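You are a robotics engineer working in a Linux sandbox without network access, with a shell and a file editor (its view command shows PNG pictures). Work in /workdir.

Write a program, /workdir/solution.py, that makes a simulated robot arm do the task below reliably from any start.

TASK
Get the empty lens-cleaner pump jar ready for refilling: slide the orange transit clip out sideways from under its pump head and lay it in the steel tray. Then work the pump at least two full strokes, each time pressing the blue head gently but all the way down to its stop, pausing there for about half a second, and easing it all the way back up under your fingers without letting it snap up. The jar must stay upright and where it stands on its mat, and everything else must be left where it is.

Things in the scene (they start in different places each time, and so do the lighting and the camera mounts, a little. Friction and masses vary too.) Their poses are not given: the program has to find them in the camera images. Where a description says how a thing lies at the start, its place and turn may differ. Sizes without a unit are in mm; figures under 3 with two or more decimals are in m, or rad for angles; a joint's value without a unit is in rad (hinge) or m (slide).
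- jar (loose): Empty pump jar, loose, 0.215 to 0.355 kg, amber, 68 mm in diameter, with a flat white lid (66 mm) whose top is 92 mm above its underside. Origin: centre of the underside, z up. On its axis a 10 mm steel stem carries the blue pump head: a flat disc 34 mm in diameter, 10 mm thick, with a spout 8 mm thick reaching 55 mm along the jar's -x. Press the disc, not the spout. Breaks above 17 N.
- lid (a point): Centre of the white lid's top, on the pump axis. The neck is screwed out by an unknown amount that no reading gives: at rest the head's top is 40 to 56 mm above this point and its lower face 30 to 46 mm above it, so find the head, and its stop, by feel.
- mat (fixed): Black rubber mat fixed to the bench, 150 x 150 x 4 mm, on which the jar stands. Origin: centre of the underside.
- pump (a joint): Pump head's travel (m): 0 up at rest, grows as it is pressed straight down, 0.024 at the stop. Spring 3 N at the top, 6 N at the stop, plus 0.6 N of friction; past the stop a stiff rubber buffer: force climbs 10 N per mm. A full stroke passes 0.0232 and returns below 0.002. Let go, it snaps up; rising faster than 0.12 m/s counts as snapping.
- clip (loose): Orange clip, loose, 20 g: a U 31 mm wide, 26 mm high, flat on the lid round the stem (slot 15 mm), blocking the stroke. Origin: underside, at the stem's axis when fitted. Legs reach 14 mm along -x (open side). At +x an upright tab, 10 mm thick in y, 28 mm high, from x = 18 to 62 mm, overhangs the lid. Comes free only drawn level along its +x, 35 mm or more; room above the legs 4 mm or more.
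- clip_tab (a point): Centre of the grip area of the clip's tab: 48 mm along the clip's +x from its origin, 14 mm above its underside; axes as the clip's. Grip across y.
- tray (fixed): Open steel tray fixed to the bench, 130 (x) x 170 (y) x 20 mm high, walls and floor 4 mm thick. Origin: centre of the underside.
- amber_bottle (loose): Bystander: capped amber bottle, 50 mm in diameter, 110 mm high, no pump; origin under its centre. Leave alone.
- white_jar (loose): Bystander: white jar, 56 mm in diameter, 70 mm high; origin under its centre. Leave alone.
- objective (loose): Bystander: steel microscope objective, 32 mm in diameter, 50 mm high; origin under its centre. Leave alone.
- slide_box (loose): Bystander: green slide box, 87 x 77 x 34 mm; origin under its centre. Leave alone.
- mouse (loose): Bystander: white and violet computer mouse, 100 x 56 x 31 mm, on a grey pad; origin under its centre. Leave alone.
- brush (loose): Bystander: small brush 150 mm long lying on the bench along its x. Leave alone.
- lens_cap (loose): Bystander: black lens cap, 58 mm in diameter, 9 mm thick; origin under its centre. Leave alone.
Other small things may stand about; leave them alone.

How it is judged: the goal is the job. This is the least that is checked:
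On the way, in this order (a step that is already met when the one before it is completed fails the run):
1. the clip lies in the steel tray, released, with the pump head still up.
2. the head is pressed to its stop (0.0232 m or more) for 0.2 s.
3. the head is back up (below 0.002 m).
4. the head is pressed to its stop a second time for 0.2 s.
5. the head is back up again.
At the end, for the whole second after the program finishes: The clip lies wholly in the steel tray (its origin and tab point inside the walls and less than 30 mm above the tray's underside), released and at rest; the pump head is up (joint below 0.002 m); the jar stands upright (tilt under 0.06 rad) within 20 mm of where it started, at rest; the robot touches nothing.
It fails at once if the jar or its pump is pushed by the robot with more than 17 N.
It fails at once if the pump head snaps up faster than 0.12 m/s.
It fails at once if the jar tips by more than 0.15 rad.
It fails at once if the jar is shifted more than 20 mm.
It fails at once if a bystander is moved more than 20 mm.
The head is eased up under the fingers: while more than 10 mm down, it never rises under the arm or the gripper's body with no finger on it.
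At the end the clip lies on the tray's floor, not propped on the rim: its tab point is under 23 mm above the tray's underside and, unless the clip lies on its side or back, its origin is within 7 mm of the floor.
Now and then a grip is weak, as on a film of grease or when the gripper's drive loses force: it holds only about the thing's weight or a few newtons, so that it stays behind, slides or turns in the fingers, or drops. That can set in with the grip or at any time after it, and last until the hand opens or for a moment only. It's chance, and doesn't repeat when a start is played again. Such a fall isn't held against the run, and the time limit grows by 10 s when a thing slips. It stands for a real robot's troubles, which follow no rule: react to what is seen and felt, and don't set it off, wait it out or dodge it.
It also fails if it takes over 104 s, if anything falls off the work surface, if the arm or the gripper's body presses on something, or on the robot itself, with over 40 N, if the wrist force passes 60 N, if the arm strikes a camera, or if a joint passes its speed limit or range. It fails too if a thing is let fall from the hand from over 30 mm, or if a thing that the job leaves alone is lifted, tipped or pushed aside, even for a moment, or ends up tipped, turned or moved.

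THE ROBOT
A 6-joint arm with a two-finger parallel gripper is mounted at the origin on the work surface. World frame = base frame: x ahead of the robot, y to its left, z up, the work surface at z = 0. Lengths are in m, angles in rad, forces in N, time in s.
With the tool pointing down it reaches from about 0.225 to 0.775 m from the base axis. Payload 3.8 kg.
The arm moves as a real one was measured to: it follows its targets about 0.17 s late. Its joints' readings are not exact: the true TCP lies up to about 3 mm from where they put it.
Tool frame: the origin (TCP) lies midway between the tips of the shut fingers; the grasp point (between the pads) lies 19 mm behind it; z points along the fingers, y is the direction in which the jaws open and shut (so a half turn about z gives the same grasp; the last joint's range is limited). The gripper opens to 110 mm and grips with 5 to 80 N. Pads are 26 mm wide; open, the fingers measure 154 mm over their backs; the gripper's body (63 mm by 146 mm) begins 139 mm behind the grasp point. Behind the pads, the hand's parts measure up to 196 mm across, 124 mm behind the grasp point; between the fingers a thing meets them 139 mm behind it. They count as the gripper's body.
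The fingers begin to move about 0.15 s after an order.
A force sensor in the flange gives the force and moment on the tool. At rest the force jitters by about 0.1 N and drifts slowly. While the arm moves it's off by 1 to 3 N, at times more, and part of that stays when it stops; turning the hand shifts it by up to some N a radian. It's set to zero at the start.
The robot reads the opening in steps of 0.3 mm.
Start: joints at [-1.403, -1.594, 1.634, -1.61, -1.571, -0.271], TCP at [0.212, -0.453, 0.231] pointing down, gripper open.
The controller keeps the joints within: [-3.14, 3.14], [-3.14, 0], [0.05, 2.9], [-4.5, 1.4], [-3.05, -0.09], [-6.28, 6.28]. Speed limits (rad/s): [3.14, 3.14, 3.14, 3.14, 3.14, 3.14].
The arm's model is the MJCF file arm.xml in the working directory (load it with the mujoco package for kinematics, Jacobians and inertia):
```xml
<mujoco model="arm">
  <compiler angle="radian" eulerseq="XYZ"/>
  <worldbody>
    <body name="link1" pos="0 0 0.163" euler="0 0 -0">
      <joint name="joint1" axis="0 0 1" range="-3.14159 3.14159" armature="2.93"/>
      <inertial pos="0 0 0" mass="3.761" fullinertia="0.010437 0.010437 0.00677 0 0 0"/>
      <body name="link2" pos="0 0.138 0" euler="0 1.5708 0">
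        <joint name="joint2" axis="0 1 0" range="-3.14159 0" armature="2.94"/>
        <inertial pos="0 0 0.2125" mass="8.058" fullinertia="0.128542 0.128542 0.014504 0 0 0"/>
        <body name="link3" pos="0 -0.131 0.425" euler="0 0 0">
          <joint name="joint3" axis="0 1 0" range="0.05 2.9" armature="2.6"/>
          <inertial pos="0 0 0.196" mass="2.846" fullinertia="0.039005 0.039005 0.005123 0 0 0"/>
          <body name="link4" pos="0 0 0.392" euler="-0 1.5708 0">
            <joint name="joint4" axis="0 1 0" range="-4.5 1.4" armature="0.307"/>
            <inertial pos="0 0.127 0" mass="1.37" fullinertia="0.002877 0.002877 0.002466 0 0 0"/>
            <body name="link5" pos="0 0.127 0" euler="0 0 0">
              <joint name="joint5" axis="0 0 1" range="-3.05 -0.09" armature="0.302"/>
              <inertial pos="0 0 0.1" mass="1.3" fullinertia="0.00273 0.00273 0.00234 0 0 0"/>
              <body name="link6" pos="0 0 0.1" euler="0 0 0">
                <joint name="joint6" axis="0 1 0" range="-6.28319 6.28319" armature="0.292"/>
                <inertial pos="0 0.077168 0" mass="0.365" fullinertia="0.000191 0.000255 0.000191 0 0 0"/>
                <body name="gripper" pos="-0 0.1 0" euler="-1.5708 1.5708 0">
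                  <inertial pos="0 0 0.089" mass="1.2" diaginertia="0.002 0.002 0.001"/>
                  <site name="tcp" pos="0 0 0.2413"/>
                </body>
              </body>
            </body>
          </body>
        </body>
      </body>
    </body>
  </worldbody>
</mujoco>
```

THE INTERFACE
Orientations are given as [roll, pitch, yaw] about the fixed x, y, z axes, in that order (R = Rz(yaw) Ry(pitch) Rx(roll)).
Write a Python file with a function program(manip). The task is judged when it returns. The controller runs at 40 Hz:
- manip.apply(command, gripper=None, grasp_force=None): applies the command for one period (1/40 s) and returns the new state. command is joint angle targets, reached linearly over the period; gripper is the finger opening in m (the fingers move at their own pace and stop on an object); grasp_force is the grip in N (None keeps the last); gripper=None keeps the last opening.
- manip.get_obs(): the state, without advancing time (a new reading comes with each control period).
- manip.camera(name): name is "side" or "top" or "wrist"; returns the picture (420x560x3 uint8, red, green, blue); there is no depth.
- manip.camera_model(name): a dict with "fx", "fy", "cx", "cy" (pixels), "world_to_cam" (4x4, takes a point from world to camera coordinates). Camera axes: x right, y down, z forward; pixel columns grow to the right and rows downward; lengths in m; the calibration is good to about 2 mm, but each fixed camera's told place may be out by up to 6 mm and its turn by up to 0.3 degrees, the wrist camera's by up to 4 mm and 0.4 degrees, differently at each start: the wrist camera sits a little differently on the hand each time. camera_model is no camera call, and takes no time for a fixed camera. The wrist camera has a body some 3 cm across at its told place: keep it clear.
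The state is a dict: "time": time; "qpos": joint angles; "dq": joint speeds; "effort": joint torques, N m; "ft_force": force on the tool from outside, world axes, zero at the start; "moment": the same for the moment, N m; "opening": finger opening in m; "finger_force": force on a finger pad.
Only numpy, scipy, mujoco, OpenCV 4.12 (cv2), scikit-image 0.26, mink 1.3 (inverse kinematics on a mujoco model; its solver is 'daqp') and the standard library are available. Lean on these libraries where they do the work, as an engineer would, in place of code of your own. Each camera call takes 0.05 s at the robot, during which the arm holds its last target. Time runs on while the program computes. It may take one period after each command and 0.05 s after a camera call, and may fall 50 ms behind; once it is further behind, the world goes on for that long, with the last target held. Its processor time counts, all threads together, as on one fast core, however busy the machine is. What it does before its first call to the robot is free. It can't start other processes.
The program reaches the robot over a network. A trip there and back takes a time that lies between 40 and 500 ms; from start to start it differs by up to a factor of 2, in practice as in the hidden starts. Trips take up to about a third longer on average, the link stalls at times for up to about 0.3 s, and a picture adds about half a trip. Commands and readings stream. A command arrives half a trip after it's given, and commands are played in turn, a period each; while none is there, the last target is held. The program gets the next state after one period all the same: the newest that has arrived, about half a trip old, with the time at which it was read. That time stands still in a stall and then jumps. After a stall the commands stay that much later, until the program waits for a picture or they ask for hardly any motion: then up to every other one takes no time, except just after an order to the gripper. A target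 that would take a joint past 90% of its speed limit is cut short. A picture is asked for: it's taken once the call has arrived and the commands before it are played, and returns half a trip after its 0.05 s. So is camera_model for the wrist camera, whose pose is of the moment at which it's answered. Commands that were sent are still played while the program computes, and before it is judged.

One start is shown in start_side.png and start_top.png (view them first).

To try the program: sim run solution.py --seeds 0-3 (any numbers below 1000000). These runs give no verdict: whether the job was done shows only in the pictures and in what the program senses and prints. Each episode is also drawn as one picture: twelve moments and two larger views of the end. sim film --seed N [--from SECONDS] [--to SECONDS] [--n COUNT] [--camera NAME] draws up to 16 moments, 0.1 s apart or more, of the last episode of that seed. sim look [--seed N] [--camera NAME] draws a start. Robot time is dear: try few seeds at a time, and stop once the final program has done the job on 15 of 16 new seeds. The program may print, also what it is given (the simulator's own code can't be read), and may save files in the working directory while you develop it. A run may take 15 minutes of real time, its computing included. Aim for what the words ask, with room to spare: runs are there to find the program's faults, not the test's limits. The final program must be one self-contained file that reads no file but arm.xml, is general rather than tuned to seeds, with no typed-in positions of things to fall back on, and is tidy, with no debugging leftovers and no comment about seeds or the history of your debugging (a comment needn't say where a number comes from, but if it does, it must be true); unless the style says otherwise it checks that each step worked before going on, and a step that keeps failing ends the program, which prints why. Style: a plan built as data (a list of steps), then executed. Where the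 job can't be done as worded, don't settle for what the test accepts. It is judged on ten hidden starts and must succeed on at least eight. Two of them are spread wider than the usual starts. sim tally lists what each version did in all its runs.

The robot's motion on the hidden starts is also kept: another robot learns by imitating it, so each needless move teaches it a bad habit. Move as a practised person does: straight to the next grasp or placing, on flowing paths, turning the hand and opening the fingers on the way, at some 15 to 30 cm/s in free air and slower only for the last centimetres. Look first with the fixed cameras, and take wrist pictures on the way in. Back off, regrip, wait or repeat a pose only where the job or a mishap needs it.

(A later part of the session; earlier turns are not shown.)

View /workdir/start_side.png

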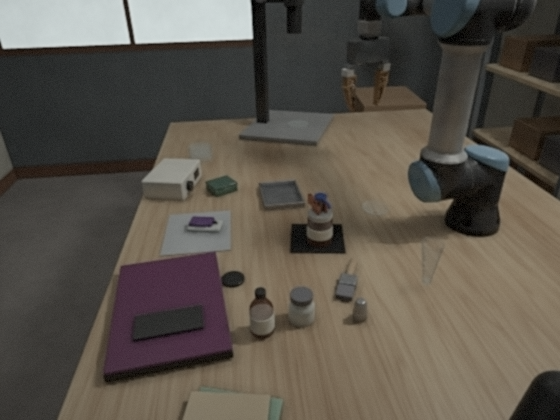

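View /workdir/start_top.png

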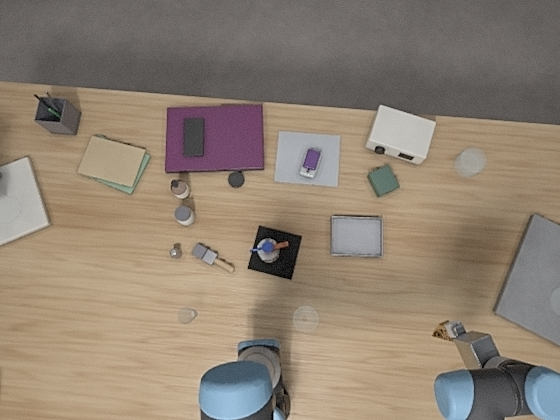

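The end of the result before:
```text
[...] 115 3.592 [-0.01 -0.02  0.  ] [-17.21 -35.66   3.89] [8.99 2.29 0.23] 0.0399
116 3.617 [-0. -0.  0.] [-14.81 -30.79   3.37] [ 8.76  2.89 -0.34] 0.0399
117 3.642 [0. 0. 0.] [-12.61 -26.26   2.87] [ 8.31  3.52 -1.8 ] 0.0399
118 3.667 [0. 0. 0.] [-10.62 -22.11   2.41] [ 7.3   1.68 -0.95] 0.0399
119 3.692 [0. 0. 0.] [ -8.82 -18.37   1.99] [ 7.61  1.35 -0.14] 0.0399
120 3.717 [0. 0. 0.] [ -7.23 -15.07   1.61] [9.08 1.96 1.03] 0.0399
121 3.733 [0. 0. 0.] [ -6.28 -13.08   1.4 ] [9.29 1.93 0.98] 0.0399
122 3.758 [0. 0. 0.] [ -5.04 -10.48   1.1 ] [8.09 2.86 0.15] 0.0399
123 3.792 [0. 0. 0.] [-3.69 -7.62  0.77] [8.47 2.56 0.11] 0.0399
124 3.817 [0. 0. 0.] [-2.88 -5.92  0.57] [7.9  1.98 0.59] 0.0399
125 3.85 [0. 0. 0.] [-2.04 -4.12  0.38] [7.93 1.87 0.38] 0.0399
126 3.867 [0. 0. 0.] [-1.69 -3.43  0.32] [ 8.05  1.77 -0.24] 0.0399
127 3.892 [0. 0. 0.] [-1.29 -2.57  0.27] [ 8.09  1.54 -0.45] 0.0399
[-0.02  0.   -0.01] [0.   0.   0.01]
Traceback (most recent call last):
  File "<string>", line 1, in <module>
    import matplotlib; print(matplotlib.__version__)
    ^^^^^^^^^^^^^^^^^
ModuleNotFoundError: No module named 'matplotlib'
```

```bash
cd /workdir; cat > solution.py <<'E'
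"""Draw the transit clip from a pump jar, lay it in the tray, and work the pump twice.

The top camera finds jar and tray, the wrist camera the clip and the pump head, and the
force sensor the head's height and its stop. The job is the list PLAN at the end.
A hand pose is [x, y, z, roll, pitch, yaw], with roll = pitch = 0 for fingers straight down.
"""
import itertools
from collections import Counter, namedtuple

import cv2
import mink
import mujoco
import numpy as np
from scipy.optimize import least_squares
from scipy.spatial.transform import Rotation

cv2.setNumThreads(1)

DT = 1 / 40
FAST, NEAR, SLOW = 0.26, 0.12, 0.05      # hand speeds: free air, near things, last centimetres
PUMP_SPEED = 0.022
TURN_RATE = 1.4
GRIP_FORCE = 15.0
FINGER_GAP = 0.014                       # from each open finger to the clip

FLOOR_Z = 0.004                          # top of the mat and of the tray's floor
LID_Z = FLOOR_Z + 0.092
JAR_RADIUS, HEAD_RADIUS = 0.034, 0.017
HEAD_Z, HEAD_Z_MAX = LID_Z + 0.048, LID_Z + 0.056
STROKE = 0.024
BUFFER_STIFFNESS = 10e3
TRAY_HALF, TRAY_WALL, TRAY_HEIGHT = np.array([0.065, 0.085]), 0.004, 0.020
PAD_HALF_WIDTH = 0.013


class StepFailed(Exception):
    """A step's check did not pass."""


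# ---------------------------------------------------------------- geometry

def frame(position=(0, 0, 0), rpy=(0, 0, 0)):
    T = np.eye(4)
    T[:3, :3] = Rotation.from_euler("xyz", rpy).as_matrix()
    T[:3, 3] = position
    return T


def hand_frame(pose):
    return frame(pose[:3], pose[3:] + np.array([np.pi, 0, 0]))


def apply(T, points):
    return np.asarray(points) @ T[:3, :3].T + T[:3, 3]


def heading(yaw):
    return np.stack([np.cos(yaw), np.sin(yaw), np.zeros_like(yaw)], -1)


def yaw_of(T):
    return np.arctan2(T[1, 0], T[0, 0])


def shifted(pose, offset=(0, 0, 0), z=None):
    out = np.r_[pose[:3] + np.asarray(offset), pose[3:]]
    if z is not None:
        out[2] = z
    return out


def box(xs, ys, zs):
    return np.array(list(itertools.product(xs, ys, zs))) / 1000


# The clip in its own frame: two legs, the bridge between them, and the tab.
CLIP_BOXES = np.array([box((-14, 18), (7.5, 15.5), (0, 26)), box((-14, 18), (-15.5, -7.5), (0, 26)),
                       box((8, 18), (-7.5, 7.5), (0, 26)), box((18, 62), (-5, 5), (0, 28))])
CLIP_CORNERS = CLIP_BOXES.reshape(-1, 3)
CLIP_CENTRE = np.array([0.024, 0, 0.014])
# Roll and pitch of the ways it can rest. On its back it looks, and is gripped, as when flat.
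RESTS = {"flat": (0, 0), "side": (np.pi / 2, 0.23), "on end": (0, -np.pi / 2)}


def resting_clip(rest, support_z, x, y, yaw):
    """Frame of a clip that rests on a level surface with its centre above (x, y)."""
    T = frame(rpy=(*RESTS[rest], yaw))
    T[:3, 3] = [x, y, 0] - apply(T, CLIP_CENTRE)
    T[2, 3] += support_z - apply(T, CLIP_CORNERS)[:, 2].min()
    return T


def outside_tray(tray, points):
    """Level distance of points beyond the tray's outer walls (negative within them)."""
    return (np.abs(apply(np.linalg.inv(tray), points)[..., :2]) - TRAY_HALF).max(-1)


# ---------------------------------------------------------------- vision

class View:
    """A picture with the camera's intrinsics and its pose."""

    def __init__(self, image, model, pose):
        self.image, self.pose = image.astype(np.float32), pose
        self.K = np.array([[model["fx"], 0, model["cx"]], [0, model["fy"], model["cy"]], [0, 0, 1]])

    def project(self, points):
        p = (np.asarray(points) - self.pose[:3, 3]) @ self.pose[:3, :3] @ self.K.T
        return p[..., :2] / p[..., 2:]

    def on_plane(self, pixel, z):
        ray = self.pose[:3, :3] @ np.linalg.solve(self.K, [*pixel, 1])
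        return self.pose[:3, 3] + ray * (z - self.pose[2, 3]) / ray[2]

    def colours(self, points):
        """Red, green and blue seen at a 2-d array of points."""
        uv = self.project(points).astype(np.float32)
        return np.moveaxis(cv2.remap(self.image, uv[..., 0], uv[..., 1], cv2.INTER_LINEAR), -1, 0)


def blue(r, g, b):
    return np.clip((b - g - 1.5 * np.maximum(r - g, 0)) / (b + 25) / 0.25, 0, 1)


def orange(r, g, b):
    return np.clip(((r - 2 * g + b) / (r + 30) - 0.06) / 0.08, 0, 1) * (g > b)


def level_grid(centre, half, step):
    ticks = np.arange(-round(half / step), round(half / step) + 1) * step
    x, y = np.meshgrid(ticks, ticks)
    return np.dstack([x, y, 0 * x]) + centre


def best_match(image, grid, inside, around):
    """Where the image is brightest under the mask `inside` against the mask `around`."""
    score = cv2.filter2D(np.float32(image), -1, inside / inside.sum() - around / around.sum())
    index = np.unravel_index(score.argmax(), score.shape)
    return score[index], grid[index]


def find_head(view, near, half, step):
    """Centre of the blue disc."""
    grid = level_grid([*near[:2], HEAD_Z], half, step)
    radius = np.linalg.norm(level_grid(0, 0.03, step), axis=-1)
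    score, centre = best_match(blue(*view.colours(grid)), grid, radius < HEAD_RADIUS,
                               (radius > HEAD_RADIUS + 0.002) & (radius < 0.03))
    if score < 0.4:
        raise StepFailed("the pump head is not in view")
    return centre


def find_tab_yaw(view, head):
    """Direction from the head in which the orange tab lies, opposite the blue spout."""
    yaws = np.radians(np.arange(0, 360, 2))
    rays = heading(yaws)[:, None] * np.arange(0.026, 0.056, 0.002)[:, None]
    score = blue(*view.colours(head - rays)) + orange(*view.colours([*head[:2], LID_Z + 0.022] + rays))
    return yaws[np.argmax(sum(np.roll(score.mean(1), k) for k in range(-4, 5)))]


def find_tray(view, near, half, step, yaws):
    """Frame of the grey rectangle that has the tray's size."""
    grid = level_grid([*near[:2], 0.7 * TRAY_HEIGHT], half, step)
    r, g, b = (cv2.GaussianBlur(c, (0, 0), 0.003 / step) for c in view.colours(grid))
    grey = np.clip((0.2 - np.abs(r - b) / (r + 1)) / 0.08, 0, 1)
    grey *= (np.abs(g - (r + b) / 2) < 0.08 * g) & (g > 0.35 * np.median(g))
    matches = []
    for yaw in yaws:
        d = outside_tray(frame(rpy=(0, 0, yaw)), level_grid(0, 0.125, step))
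        inside = (d < 0) * np.where(d > -0.02, 2.0, 1.0)
        matches.append((*best_match(grey, grid, inside, (d > 0) & (d < 0.015)), yaw))
    score, centre, yaw = max(matches, key=lambda match: match[0])
    if score < 0.55:
        raise StepFailed("the tray is not in view")
    return frame([*centre[:2], 0], (0, 0, yaw))


def finger_midline(view, opening):
    """Tool y at which a view, posed in the tool frame, shows the middle between the fingertips."""
    across = np.linspace(-0.012, 0.012, 121)
    edges = []
    for side in (-1, 1):
        x, y = np.meshgrid(np.linspace(-0.003, 0.006, 12), side * (opening / 2 + across))
        r, _, b = view.colours(np.dstack([x, y, 0 * x]))
        saturation = np.mean((r - b) / (r + 1), axis=1)
        rise = np.convolve(saturation, np.r_[np.ones(8), 0, -np.ones(8)], "valid")
        edges.append(y[8 + rise.argmax(), 0])
    if abs(edges[1] - edges[0] - opening) > 0.005:
        return 0.0
    return np.mean(edges)


class ClipImage:
    """The orange in a window of a wrist picture, for comparison with the clip's outline."""

    FINE = 4

    def __init__(self, view, centre, last_row=np.inf):
        self.view = view
        pixel = view.project(centre)
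        half = 0.062 * view.K[0, 0] / np.linalg.norm(centre - view.pose[:3, 3])
        self.low = np.maximum(pixel - half, 0).astype(int)
        high = np.minimum(pixel + half, [np.inf, last_row]).astype(int)
        window = view.image[self.low[1]:high[1], self.low[0]:high[0]]
        if not window.size:
            raise StepFailed("the clip is out of view")
        rgb = np.moveaxis(cv2.GaussianBlur(window, (0, 0), 0.7), -1, 0)
        self.seen = cv2.GaussianBlur(orange(*rgb), (0, 0), 1.0)
        self.unhidden = cv2.dilate(blue(*rgb), np.ones((5, 5))) < 0.4

    def outline(self, clip):
        canvas = np.zeros(np.multiply(self.seen.shape, self.FINE), np.uint8)
        for corners in (self.view.project(apply(clip, CLIP_BOXES)) - self.low + 0.5) * self.FINE - 0.5:
            cv2.fillConvexPoly(canvas, cv2.convexHull(np.int32(corners * 16)), 255, shift=4)
        coarse = cv2.resize(canvas, self.seen.shape[::-1], interpolation=cv2.INTER_AREA)
        return cv2.GaussianBlur(np.float32(coarse) / 255, (0, 0), 1.0)

    def mismatch(self, clip):
        """0 where outline and orange agree, 1 where they have nothing in common."""
        drawn, seen = self.outline(clip)[self.unhidden], self.seen[self.unhidden]
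        return np.sum((drawn - seen) ** 2) / (np.sum(drawn ** 2) + np.sum(seen ** 2) + 1)

    def fit(self, clip_at, guesses, steps):
        """Refine the best of the guesses at clip_at's arguments; returns mismatch and arguments."""
        start = np.array(min(guesses, key=lambda guess: self.mismatch(clip_at(*guess))))

        def residual(x):
            return (self.outline(clip_at(*(start + x * steps))) - self.seen)[self.unhidden]

        def jacobian(x):
            return np.stack([(residual(x + e) - residual(x - e)) / 2 for e in np.eye(len(x))], 1)

        result = least_squares(residual, np.zeros(len(start)), jacobian, method="lm", max_nfev=8, ftol=0.01)
        best = start + result.x * steps
        return self.mismatch(clip_at(*best)), best


Clip = namedtuple("Clip", "mismatch frame rest support_z")


def fit_resting_clip(view, rest, support_z, guesses):
    def clip_at(x, y, yaw):
        return resting_clip(rest, support_z, x, y, yaw)

    image = ClipImage(view, apply(clip_at(*np.mean(guesses, 0)), CLIP_CENTRE))
    mismatch, best = image.fit(clip_at, guesses, np.array([0.0006, 0.0006, 0.02]))
    return Clip(mismatch, clip_at(*best), rest, support_z)


def find_clip_on_jar(view, head, yaw):
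    """The clip round the stem, its tab towards roughly `yaw`."""
    guesses = [(*(head + CLIP_CENTRE[0] * heading(a))[:2], a) for a in yaw + np.linspace(-0.3, 0.3, 9)]
    return fit_resting_clip(view, "flat", LID_Z, guesses)


def find_loose_clip(view, head):
    """The clip anywhere in a wrist picture, on the lid or fallen; None if it is not seen."""
    mask = np.uint8(orange(*np.moveaxis(cv2.GaussianBlur(view.image, (0, 0), 1.0), -1, 0)) > 0.7)
    count, labels, stats, centres = cv2.connectedComponentsWithStats(mask)
    fits = []
    for label in sorted(range(1, count), key=lambda i: -stats[i, cv2.CC_STAT_AREA])[:3]:
        if stats[label, cv2.CC_STAT_AREA] < 120:
            break
        places = [(rest, FLOOR_Z) for rest in RESTS]
        if np.linalg.norm(view.on_plane(centres[label], LID_Z + 0.02)[:2] - head[:2]) < 0.07:
            places.append(("flat", LID_Z))
        for rest, support_z in places:
            centre = view.on_plane(centres[label], support_z + 0.02)
            guesses = [(*centre[:2], yaw) for yaw in np.radians(np.arange(0, 360, 20))]
            fits.append(fit_resting_clip(view, rest, support_z, guesses))
        if min(fit.mismatch for fit in fits) < 0.1:
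            break
    return min((fit for fit in fits if fit.mismatch < 0.3), key=lambda fit: fit.mismatch, default=None)


def find_clip_in_hand(view, held):
    """The clip's frame in the tool frame, and by how much it has turned since it was `held`."""
    pivot = frame([0, 0, -0.010])

    def clip_at(slide, turn):
        return pivot @ frame(rpy=(0, turn, 0)) @ frame([slide, 0, 0]) @ np.linalg.inv(pivot) @ held

    image = ClipImage(view, np.array([-0.03, 0, 0]), last_row=view.project([-PAD_HALF_WIDTH, 0, 0])[1])
    steps = np.array([0.0006, 0.03])
    guesses = itertools.product(np.linspace(-0.024, 0.008, 5), np.radians(np.arange(0, 100, 15)))
    mismatch, (slide, turn) = image.fit(clip_at, list(guesses), steps)
    if turn < 0.2 or image.mismatch(held) < mismatch + 0.1:
        return held, 0.0
    return clip_at(slide, turn), turn


# ---------------------------------------------------------------- robot

class Robot:
    """Streams smooth hand motions and takes posed pictures."""

    def __init__(self, manip):
        self.manip = manip
        self.model = mujoco.MjModel.from_xml_path("arm.xml")
        self.data = mujoco.MjData(self.model)
        self.ik = mink.Configuration(self.model)
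        self.ik_task = mink.FrameTask("tcp", "site", position_cost=1.0, orientation_cost=0.3)
        self.obs = manip.get_obs()
        self.ik.update(np.array(self.obs["qpos"]))
        hand = self.hand()
        self.pose = np.r_[hand[:3, 3], 0, 0, yaw_of(hand)]
        self.wrist_zero = self.pose[5] - np.arctan2(self.pose[1], self.pose[0])
        self.opening = None
        self.wrist_model = self.mount = None

    def hand(self):
        """The tool frame by the latest joint readings."""
        self.data.qpos[:] = self.obs["qpos"]
        mujoco.mj_kinematics(self.model, self.data)
        T = frame(self.data.site("tcp").xpos)
        T[:3, :3] = self.data.site("tcp").xmat.reshape(3, 3)
        return T

    def pose_at(self, position, yaw, roll=0.0, pitch=0.0):
        """A hand pose, its yaw wound to within half a turn of the wrist's starting angle."""
        middle = self.wrist_zero + np.arctan2(position[1], position[0])
        return np.r_[position, roll, pitch, middle + (yaw - middle + np.pi) % (2 * np.pi) - np.pi]

    def command(self, pose):
        self.ik_task.set_target(mink.SE3.from_matrix(hand_frame(pose)))
        for _ in range(2):
            self.ik.integrate_inplace(mink.solve_ik(self.ik, [self.ik_task], 1.0, "daqp", damping=1e-8), 1.0)
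        self.pose = pose
        self.obs = self.manip.apply(self.ik.q, gripper=self.opening, grasp_force=GRIP_FORCE)

    def hold(self, seconds):
        for _ in range(round(seconds / DT)):
            self.command(self.pose)

    def hold_until(self, condition, timeout):
        for _ in range(round(timeout / DT)):
            if condition():
                return True
            self.command(self.pose)
        return False

    def path(self, *legs, blend=0.5):
        """One pose a period along (pose, speed) legs, corners and ends rounded over `blend` seconds."""
        poses, times = [self.pose], [0.0]
        for pose, speed in legs:
            change = pose - poses[-1]
            times.append(times[-1] + max(np.linalg.norm(change[:3]) / speed,
                                         np.linalg.norm(change[3:]) / TURN_RATE, 1e-3))
            poses.append(pose)
        window = np.hanning(round(blend / DT) + 2)[1:-1]
        t = np.arange(2 - len(window), times[-1] / DT + len(window)) * DT
        return np.stack([np.convolve(np.interp(t, times, axis), window / window.sum(), "valid")
                         for axis in np.transpose(poses)], 1)

    def move(self, *legs, blend=0.5, stop_if=lambda: False):
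        """Follow a path; if stop_if comes true, brake along it and return False."""
        path = self.path(*legs, blend=blend)
        for i, pose in enumerate(path):
            self.command(pose)
            if stop_if():
                for ahead in np.cumsum(np.linspace(0.9, 0.1, 9)):
                    self.command(np.array([np.interp(i + ahead, range(len(path)), axis) for axis in path.T]))
                return False
        return True

    def top_view(self):
        model = self.manip.camera_model("top")
        return View(self.manip.camera("top"), model, np.linalg.inv(model["world_to_cam"]))

    def calibrate_wrist(self):
        """At rest: find the wrist camera's place on the hand, centred on the fingers it sees."""
        self.wrist_model = self.manip.camera_model("wrist")
        self.mount = np.linalg.inv(self.wrist_model["world_to_cam"] @ self.hand())
        self.mount[1, 3] -= finger_midline(self.tool_view(), self.obs["opening"])

    def tool_view(self):
        """A wrist picture posed in the tool frame."""
        return View(self.manip.camera("wrist"), self.wrist_model, self.mount)

    def wrist_view(self, settle=0.15):
        """A wrist picture posed in the world frame."""
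        self.hold(settle)
        view = self.tool_view()
        self.obs = self.manip.get_obs()
        view.pose = self.hand() @ self.mount
        return view


# ---------------------------------------------------------------- choosing a grip

Grip = namedtuple("Grip", "pose width")


def hand_points(opening):
    """Points on the outside of the fingers and the gripper's body, in the tool frame."""
    points = []
    for back in np.arange(0, 0.22, 0.008):
        half_x = np.interp(back, [0.095, 0.105, 0.140, 0.150], [PAD_HALF_WIDTH, 0.022, 0.022, 0.032])
        outer = opening / 2 + np.interp(back, [0, 0.07, 0.143], [0.004, 0.030, 0.043])
        ys = np.linspace(opening / 2, outer, 3) if back < 0.150 else np.linspace(0, max(outer, 0.073), 6)
        points += itertools.product(np.linspace(-half_x, half_x, 5), np.r_[ys, -ys], [-back])
    return np.array(points)


def clearance(points, head, tray):
    """Least distance of points from the jar, the pump head and the tray's walls."""
    radial = np.linalg.norm(points[:, :2] - head[:2], axis=1)
    wall = np.abs(outside_tray(tray, points) + TRAY_WALL / 2) - TRAY_WALL / 2
    return min(np.maximum(radial - JAR_RADIUS, points[:, 2] - LID_Z).min(),
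               np.maximum(radial - HEAD_RADIUS, points[:, 2] - HEAD_Z_MAX).min(),
               np.maximum(wall, points[:, 2] - TRAY_HEIGHT).min())


def tab_grip(robot, clip):
    """The grip on the tab of a clip that lies on the lid, the fingertips above its underside."""
    return Grip(robot.pose_at(apply(clip.frame, [0.046, 0, 0.006]), yaw_of(clip.frame)), 0.010)


def floor_grip(robot, clip, head, tray):
    """The plainest grip on a fallen clip that keeps the hand clear of jar and tray."""
    if clip.rest == "on end":
        yaw = np.arctan2(-clip.frame[1, 2], -clip.frame[0, 2])
        holds = [(0.044, yaw, 0.010, 0.042)]
    else:
        yaw = yaw_of(clip.frame)
        tab_width, body_width = (0.010, 0.031) if clip.rest == "flat" else (0.028, 0.028)
        holds = [(0.036, yaw, tab_width, 0.005), (0.010, yaw, body_width, 0.005), (0.054, yaw, tab_width, 0.005),
                 (0.024, yaw + np.pi / 2, 0.076, 0.005), (-0.004, yaw, body_width, 0.005)]
    options = []
    for rise, lean, (along, yaw, width, height) in itertools.product((0, 0.010, 0.020), (0, 0.25, 0.5), holds):
        position = np.r_[apply(clip.frame, [along, 0, CLIP_CENTRE[2]])[:2], FLOOR_Z + height + rise]
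        if width > 0.05:
            yaw += np.pi * round((robot.pose[5] - yaw) / np.pi)
        away = np.arctan2(*(position - head)[1::-1]) - yaw
        pose = robot.pose_at(position, yaw, -lean * np.sin(away), lean * np.cos(away))
        points = hand_points(width + 2 * FINGER_GAP)
        pose[2] += position[2] - apply(hand_frame(pose), points)[:, 2].min()
        room = clearance(apply(hand_frame(pose), points), head, tray)
        if room > 0.006:
            return Grip(pose, width)
        options.append((room, Grip(pose, width)))
    room, grip = max(options, key=lambda option: option[0])
    if room < 0.002:
        raise StepFailed("no room for the fingers round the fallen clip")
    return grip


# ---------------------------------------------------------------- the steps

class Job:
    """What is known of the scene, and the steps that act on it."""

    def __init__(self, robot):
        self.robot = robot
        self.head = self.tab_yaw = self.tray = None
        self.clip = self.grip = self.held = None
        self.last_seen = None                       # where the clip was last known to be
        self.head_top = self.head_stop = None       # hand heights at the ends of the stroke

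    def survey(self):
        top = self.robot.top_view()
        self.robot.calibrate_wrist()
        reach_centre, reach_half = (0.45, 0), 0.5
        self.head = find_head(top, reach_centre, reach_half, 0.004)
        self.tab_yaw = find_tab_yaw(top, self.head)
        tray = find_tray(top, reach_centre, reach_half + 0.1, 0.008, np.radians(np.arange(0, 180, 10)))
        self.tray = find_tray(top, tray[:3, 3], 0.14, 0.003, yaw_of(tray) + np.radians(np.arange(-6, 7, 3)))
        self.last_seen = self.head + 0.04 * heading(self.tab_yaw)

    def look_at_clip(self):
        robot = self.robot
        position = np.r_[(self.head + 0.068 * heading(self.tab_yaw))[:2], HEAD_Z_MAX + 0.016]
        robot.opening = 0.010 + 2 * FINGER_GAP
        robot.move((robot.pose_at(position, self.tab_yaw), FAST), blend=0.6)
        view = robot.wrist_view(settle=0.25)
        head = find_head(view, self.head, 0.05, 0.001)
        self.tray[:2, 3] += (head - self.head)[:2]      # the top camera is out by as much there
        self.head = head
        self.clip = find_clip_on_jar(view, head, self.tab_yaw)
        if self.clip.mismatch > 0.25:
            raise StepFailed("the clip is not seen under the head")

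    def search_for_clip(self):
        """After a mishap: open the hand and look down on where the clip was last known to be."""
        robot = self.robot
        robot.opening = min(robot.obs["opening"] + 2 * FINGER_GAP, 0.110)
        robot.hold(0.3)
        for ahead, z in ((0.075, 0.19), (0.13, 0.28), (0.0, 0.28)):
            position = np.r_[(self.last_seen + ahead * heading(self.tab_yaw))[:2], z]
            robot.move((shifted(robot.pose, z=max(robot.pose[2], HEAD_Z_MAX + 0.02)), NEAR),
                       (robot.pose_at(position, self.tab_yaw), FAST))
            view = robot.wrist_view(settle=0.25)
            self.clip = find_loose_clip(view, self.head)
            if self.clip is not None:
                self.last_seen = apply(self.clip.frame, CLIP_CENTRE)
                return "go to the pump" if self.clip_in_tray() else "grip the clip"
            robot.opening = 0.110
        raise StepFailed("the clip is nowhere to be seen")

    def clip_in_tray(self):
        corners = apply(self.clip.frame, CLIP_CORNERS)
        return self.clip.rest != "on end" and outside_tray(self.tray, corners).max() < -TRAY_WALL / 2

    def clip_lost(self):
        """Whether the fingers have closed on nothing; notes where the clip still was."""
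        if self.robot.obs["opening"] < 0.5 * self.grip.width:
            return True
        self.last_seen = apply(self.robot.hand() @ self.held, CLIP_CENTRE)
        return False

    def grip_clip(self):
        robot = self.robot
        if self.clip.support_z == LID_Z:
            self.grip = tab_grip(robot, self.clip)
            legs = [(shifted(self.grip.pose, (0, 0, 0.030)), NEAR)]
        else:
            self.grip = floor_grip(robot, self.clip, self.head, self.tray)
            legs = [(self.backed_off(0.17), FAST), (self.backed_off(0.035), NEAR)]
        pose, width = self.grip
        robot.opening = width + 2 * FINGER_GAP
        robot.move(*legs, (pose, SLOW), blend=0.4)
        robot.hold(0.1)
        robot.opening = 0.0
        robot.hold_until(lambda: robot.obs["finger_force"] > 0.5 * GRIP_FORCE or robot.obs["opening"] < 0.003, 1.5)
        self.held = np.linalg.inv(hand_frame(pose)) @ self.clip.frame
        if self.clip_lost():
            raise StepFailed("the fingers closed on nothing")

    def backed_off(self, distance):
        """The grip pose, drawn back along the fingers."""
        return shifted(self.grip.pose, -distance * hand_frame(self.grip.pose)[:3, 2])

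    def laying_pose(self, attitude):
        """The hand pose that puts the held clip just above the middle of the tray's floor."""
        pose = np.r_[0, 0, 0, attitude]
        clip = hand_frame(pose) @ self.held
        pose[:2] = self.tray[:2, 3] - apply(clip, CLIP_CENTRE)[:2]
        fingers = apply(hand_frame(pose), hand_points(self.grip.width + FINGER_GAP))
        pose[2] = FLOOR_Z + max(0.0015 - apply(clip, CLIP_CORNERS)[:, 2].min(), 0.005 - fingers[:, 2].min())
        return pose

    def carry_clip(self):
        """Draw the clip out level (or lift it, had it fallen) and bring it over the tray."""
        robot, pose = self.robot, self.grip.pose
        above = shifted(self.laying_pose(pose[3:]), (0, 0, 0.07))
        if self.clip.support_z == LID_Z:
            outward = heading(pose[5])
            free = shifted(pose, 0.065 * outward + [0, 0, 0.001])
            legs = [(shifted(pose, 0.003 * outward + [0, 0, 0.001]), 0.02),
                    (shifted(pose, 0.035 * outward + [0, 0, 0.001]), SLOW), (free, NEAR)]
        else:
            free = self.backed_off(0.07)
            legs = [(self.backed_off(0.02), SLOW), (free, NEAR)]
        points = np.vstack([hand_points(self.grip.width), apply(self.held, CLIP_CORNERS)])
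        if any(clearance(apply(hand_frame(p), points), self.head, self.tray) < 0.008
               for p in np.linspace(free, above, 8)[1:]):
            legs += [(shifted(p, z=HEAD_Z_MAX + 0.06), FAST) for p in (free, above)]
        if not robot.move(*legs, (above, 0.2), blend=0.4, stop_if=self.clip_lost):
            raise StepFailed("the clip slipped from the fingers")

    def lay_clip(self):
        robot = self.robot
        self.held, turn = find_clip_in_hand(robot.tool_view(), self.held)
        attitude = robot.pose[3:].copy()
        droop = np.arcsin((hand_frame(robot.pose) @ self.held)[2, 0].clip(-1, 1))
        if turn or self.clip.rest == "on end":
            # Lean the hand to level the clip, away from the jar and round the base to stay in reach.
            azimuth = np.arctan2(*self.tray[1::-1, 3])
            side = np.sign(np.cross(self.tray[:3, 3], self.tray[:3, 3] - self.head)[2])
            attitude = robot.pose_at(self.tray[:3, 3], azimuth + side * np.pi / 2, 0, np.clip(droop, 0, 0.9))[3:]
            print(f"the clip hangs at {np.degrees(droop):.0f} degrees: leaning the hand to lay it")
        pose = self.laying_pose(attitude)
        legs = [(shifted(pose, z=robot.pose[2]), NEAR), (shifted(pose, (0, 0, 0.018)), NEAR), (pose, 0.035)]
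        if not robot.move(*legs, blend=0.35, stop_if=self.clip_lost):
            raise StepFailed("the clip slipped from the fingers")
        robot.hold(0.1)
        robot.opening = self.grip.width + FINGER_GAP
        if not robot.hold_until(lambda: robot.obs["opening"] > self.grip.width + 0.004, 2.0):
            raise StepFailed("the fingers did not open")

    def check_tray(self):
        robot = self.robot
        risen = shifted(robot.pose, z=HEAD_Z_MAX - 0.01)
        robot.move((shifted(robot.pose, (0, 0, 0.03)), NEAR), (robot.pose_at(risen[:3], risen[5]), FAST), blend=0.4)
        self.clip = find_loose_clip(robot.wrist_view(settle=0.05), self.head)
        if self.clip is None or not self.clip_in_tray():
            raise StepFailed("the clip is not seen lying in the tray")

    def go_to_pump(self):
        robot = self.robot
        robot.opening = 0.0
        position = np.r_[(self.head + 0.035 * heading(self.tab_yaw))[:2], HEAD_Z_MAX + 0.022]
        robot.move((robot.pose_at(position, self.tab_yaw), FAST))
        self.head = find_head(robot.wrist_view(), self.head, 0.05, 0.001)
        over = np.r_[self.head[:2], HEAD_Z_MAX + 0.010, robot.pose[3:]]
        robot.move((over, NEAR), blend=0.4)

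    def feel(self):
        """Height of the hand and upward force on it, from one reading."""
        return self.robot.hand()[2, 3], self.robot.obs["ft_force"][2]

    def stroke(self):
        robot = self.robot
        robot.hold(0.5)
        zero = self.feel()[1]
        free = robot.pose[2]
        touching = 0
        for _ in range(400):
            z, force = self.feel()
            if touching < 3:
                touching = touching + 1 if force - zero > 2.0 else 0
                if not touching:
                    free = z
            goal = max(free - STROKE + 0.003, LID_Z + 0.015)
            if touching >= 3 and z < goal + 0.0003:
                break
            robot.command(shifted(robot.pose, z=robot.pose[2] - np.clip((robot.pose[2] - goal) / 0.15, 0, PUMP_SPEED) * DT))
        for _ in range(400):
            z, force = self.feel()
            if force - zero > 9:
                break
            robot.command(shifted(robot.pose, z=min(robot.pose[2], max(z - 0.0003, robot.pose[2] - 0.002 * DT))))
        robot.hold(0.5)
        print("stroke", free, self.feel(), zero)
        robot.move((shifted(robot.pose, z=free + 0.006), PUMP_SPEED))

    def withdraw(self):
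        self.robot.move((shifted(self.robot.pose, (0, 0, 0.04)), NEAR))


# ---------------------------------------------------------------- the plan

Step = namedtuple("Step", "name action on_failure tries")
PLAN = [
    Step("survey the bench", Job.survey, "survey the bench", 3),
    Step("look at the clip", Job.look_at_clip, "search for the clip", 1),
    Step("grip the clip", Job.grip_clip, "search for the clip", 4),
    Step("carry the clip to the tray", Job.carry_clip, "search for the clip", 4),
    Step("lay the clip down", Job.lay_clip, "search for the clip", 4),
    Step("check the tray", Job.check_tray, "search for the clip", 4),
    Step("go to the pump", Job.go_to_pump, "go to the pump", 3),
    Step("first stroke", Job.stroke, "go to the pump", 3),
    Step("second stroke", Job.stroke, "second stroke", 3),
    Step("withdraw", Job.withdraw, "withdraw", 1),
]
# A recovery step returns the name of the step at which the plan goes on.
RECOVERY = [Step("search for the clip", Job.search_for_clip, "search for the clip", 2)]


def program(manip):
    job = Job(Robot(manip))
    steps = {step.name: step for step in PLAN + RECOVERY}
    following = {step.name: after.name for step, after in zip(PLAN, PLAN[1:])}
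    failures = Counter()
    name = PLAN[0].name
    while name:
        step = steps[name]
        try:
            name = step.action(job) or following.get(name)
            print(f"{job.robot.obs['time']:5.1f} s  {step.name}: done")
        except StepFailed as reason:
            failures[step.name] += 1
            print(f"{job.robot.obs['time']:5.1f} s  {step.name}: {reason}")
            if failures[step.name] >= step.tries:
                print(f"giving up: '{step.name}' keeps failing")
                return
            name = step.on_failure
E
cat > dev/t4.py <<'E'
import sys;sys.path.insert(0,'.')
from solution import *
import pickle,glob,time
np.set_printoptions(precision=4,suppress=True,linewidth=200)
class M:
    def __init__(s,D): s.D=D;s.k=0
    def get_obs(s): return {'qpos':s.D['q1' if s.k else 'q0'],'opening':0.110446}
    def camera(s,n): return s.D['top' if n=='top' else ('w1' if s.k else 'w0')]
    def camera_model(s,n): return s.D['top_m' if n=='top' else 'w0_m']
out=[]
for f in sorted(glob.glob('dev/p1_*')):
    D=pickle.load(open(f,'rb'));m=M(D);J=Job(Robot(m));t=time.time();J.survey();t1=time.time()-t
    m.k=1;v=J.robot.wrist_view(0);t=time.time()
    h=find_head(v,J.head,0.05,0.001);c=find_clip_on_jar(v,h,J.tab_yaw);t2=time.time()-t
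    print(f"{t1:.2f} {t2:.2f}",'mount',J.robot.mount[1,3].round(4),'head',J.head,h-J.head,'yaw',J.tab_yaw.round(3),(yaw_of(c.frame)%(2*np.pi)).round(3),'mis',c.mismatch,'head in clip',apply(np.linalg.inv(c.frame),h),J.tray[:2,3])
    t=time.time();l=find_loose_clip(v,h);print('    loose',time.time()-t,l and (l.mismatch,l.rest,l.support_z,l.frame[:3,3]-c.frame[:3,3]))
    im=cv2.resize(v.image[120:280,240:400,::-1].astype(np.uint8),None,fx=3,fy=3,interpolation=cv2.INTER_CUBIC)
    for b in v.project(apply(c.frame,CLIP_BOXES)): cv2.polylines(im,[cv2.convexHull(np.int32(((b-[240,120]+.5)*3-.5)*16))],True,(0,255,0),1,cv2.LINE_AA,4)
    out.append(im)
cv2.imwrite('/tmp/z.png',np.vstack([np.hstack(out[:3]),np.hstack(out[3:])]))
E
OMP_NUM_THREADS=1 python dev/t4.py
```

View /tmp/z.png

```text
0.12 0.05 mount 0.0196 head [0.49  0.224 0.144] [ 0.006 -0.011  0.   ] yaw 5.201 5.112 mis 0.07059912 head in clip [-0.0005 -0.0013  0.048 ] [ 0.557 -0.208]
    loose 0.39481043815612793 (np.float32(0.17198499), 'flat', 0.004, array([ 0.0214, -0.0305, -0.092 ]))
0.14 0.05 mount 0.0218 head [0.53  0.18  0.144] [ 0.005 -0.002  0.   ] yaw 4.328 4.345 mis 0.045332685 head in clip [-0.0006  0.0009  0.048 ] [ 0.527 -0.173]
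    loose 0.5663328170776367 (np.float32(0.1348611), 'flat', 0.004, array([-0.0061, -0.0295, -0.092 ]))
0.11 0.08 mount 0.0232 head [0.562 0.112 0.144] [0.005 0.002 0.   ] yaw 4.084 4.017 mis 0.034577362 head in clip [-0.0023 -0.0009  0.048 ] [ 0.533 -0.165]
    loose 0.3690781593322754 (np.float32(0.14095747), 'flat', 0.096, array([-0.0045, -0.0041,  0.    ]))
0.11 0.08 mount 0.0218 head [0.562 0.148 0.144] [-0.003 -0.006  0.   ] yaw 4.573 4.705 mis 0.054679092 head in clip [-0.0012  0.0001  0.048 ] [ 0.517 -0.349]
    loose 0.5441586971282959 (np.float32(0.18628465), 'flat', 0.004, array([ 0.0029, -0.0316, -0.092 ]))
0.11 0.07 mount 0.0223 head [ 0.586 -0.068  0.144] [-0.001  0.002  0.   ] yaw 4.294 4.321 mis 0.02906203 head in clip [-0.0005 -0.0006  0.048 ] [ 0.514 -0.259]
    loose 0.29164600372314453 (np.float32(0.1581056), 'flat', 0.004, array([-0.0045, -0.0313, -0.092 ]))
0.12 0.06 mount 0.0218 head [0.586 0.012 0.144] [-0.005 -0.005  0.   ] yaw 3.805 3.807 mis 0.051124994 head in clip [-0.0015 -0.0006  0.048 ] [ 0.485 -0.368]
    loose 0.4277358055114746 (np.float32(0.17355269), 'flat', 0.004, array([-0.0212, -0.0245, -0.092 ]))
```

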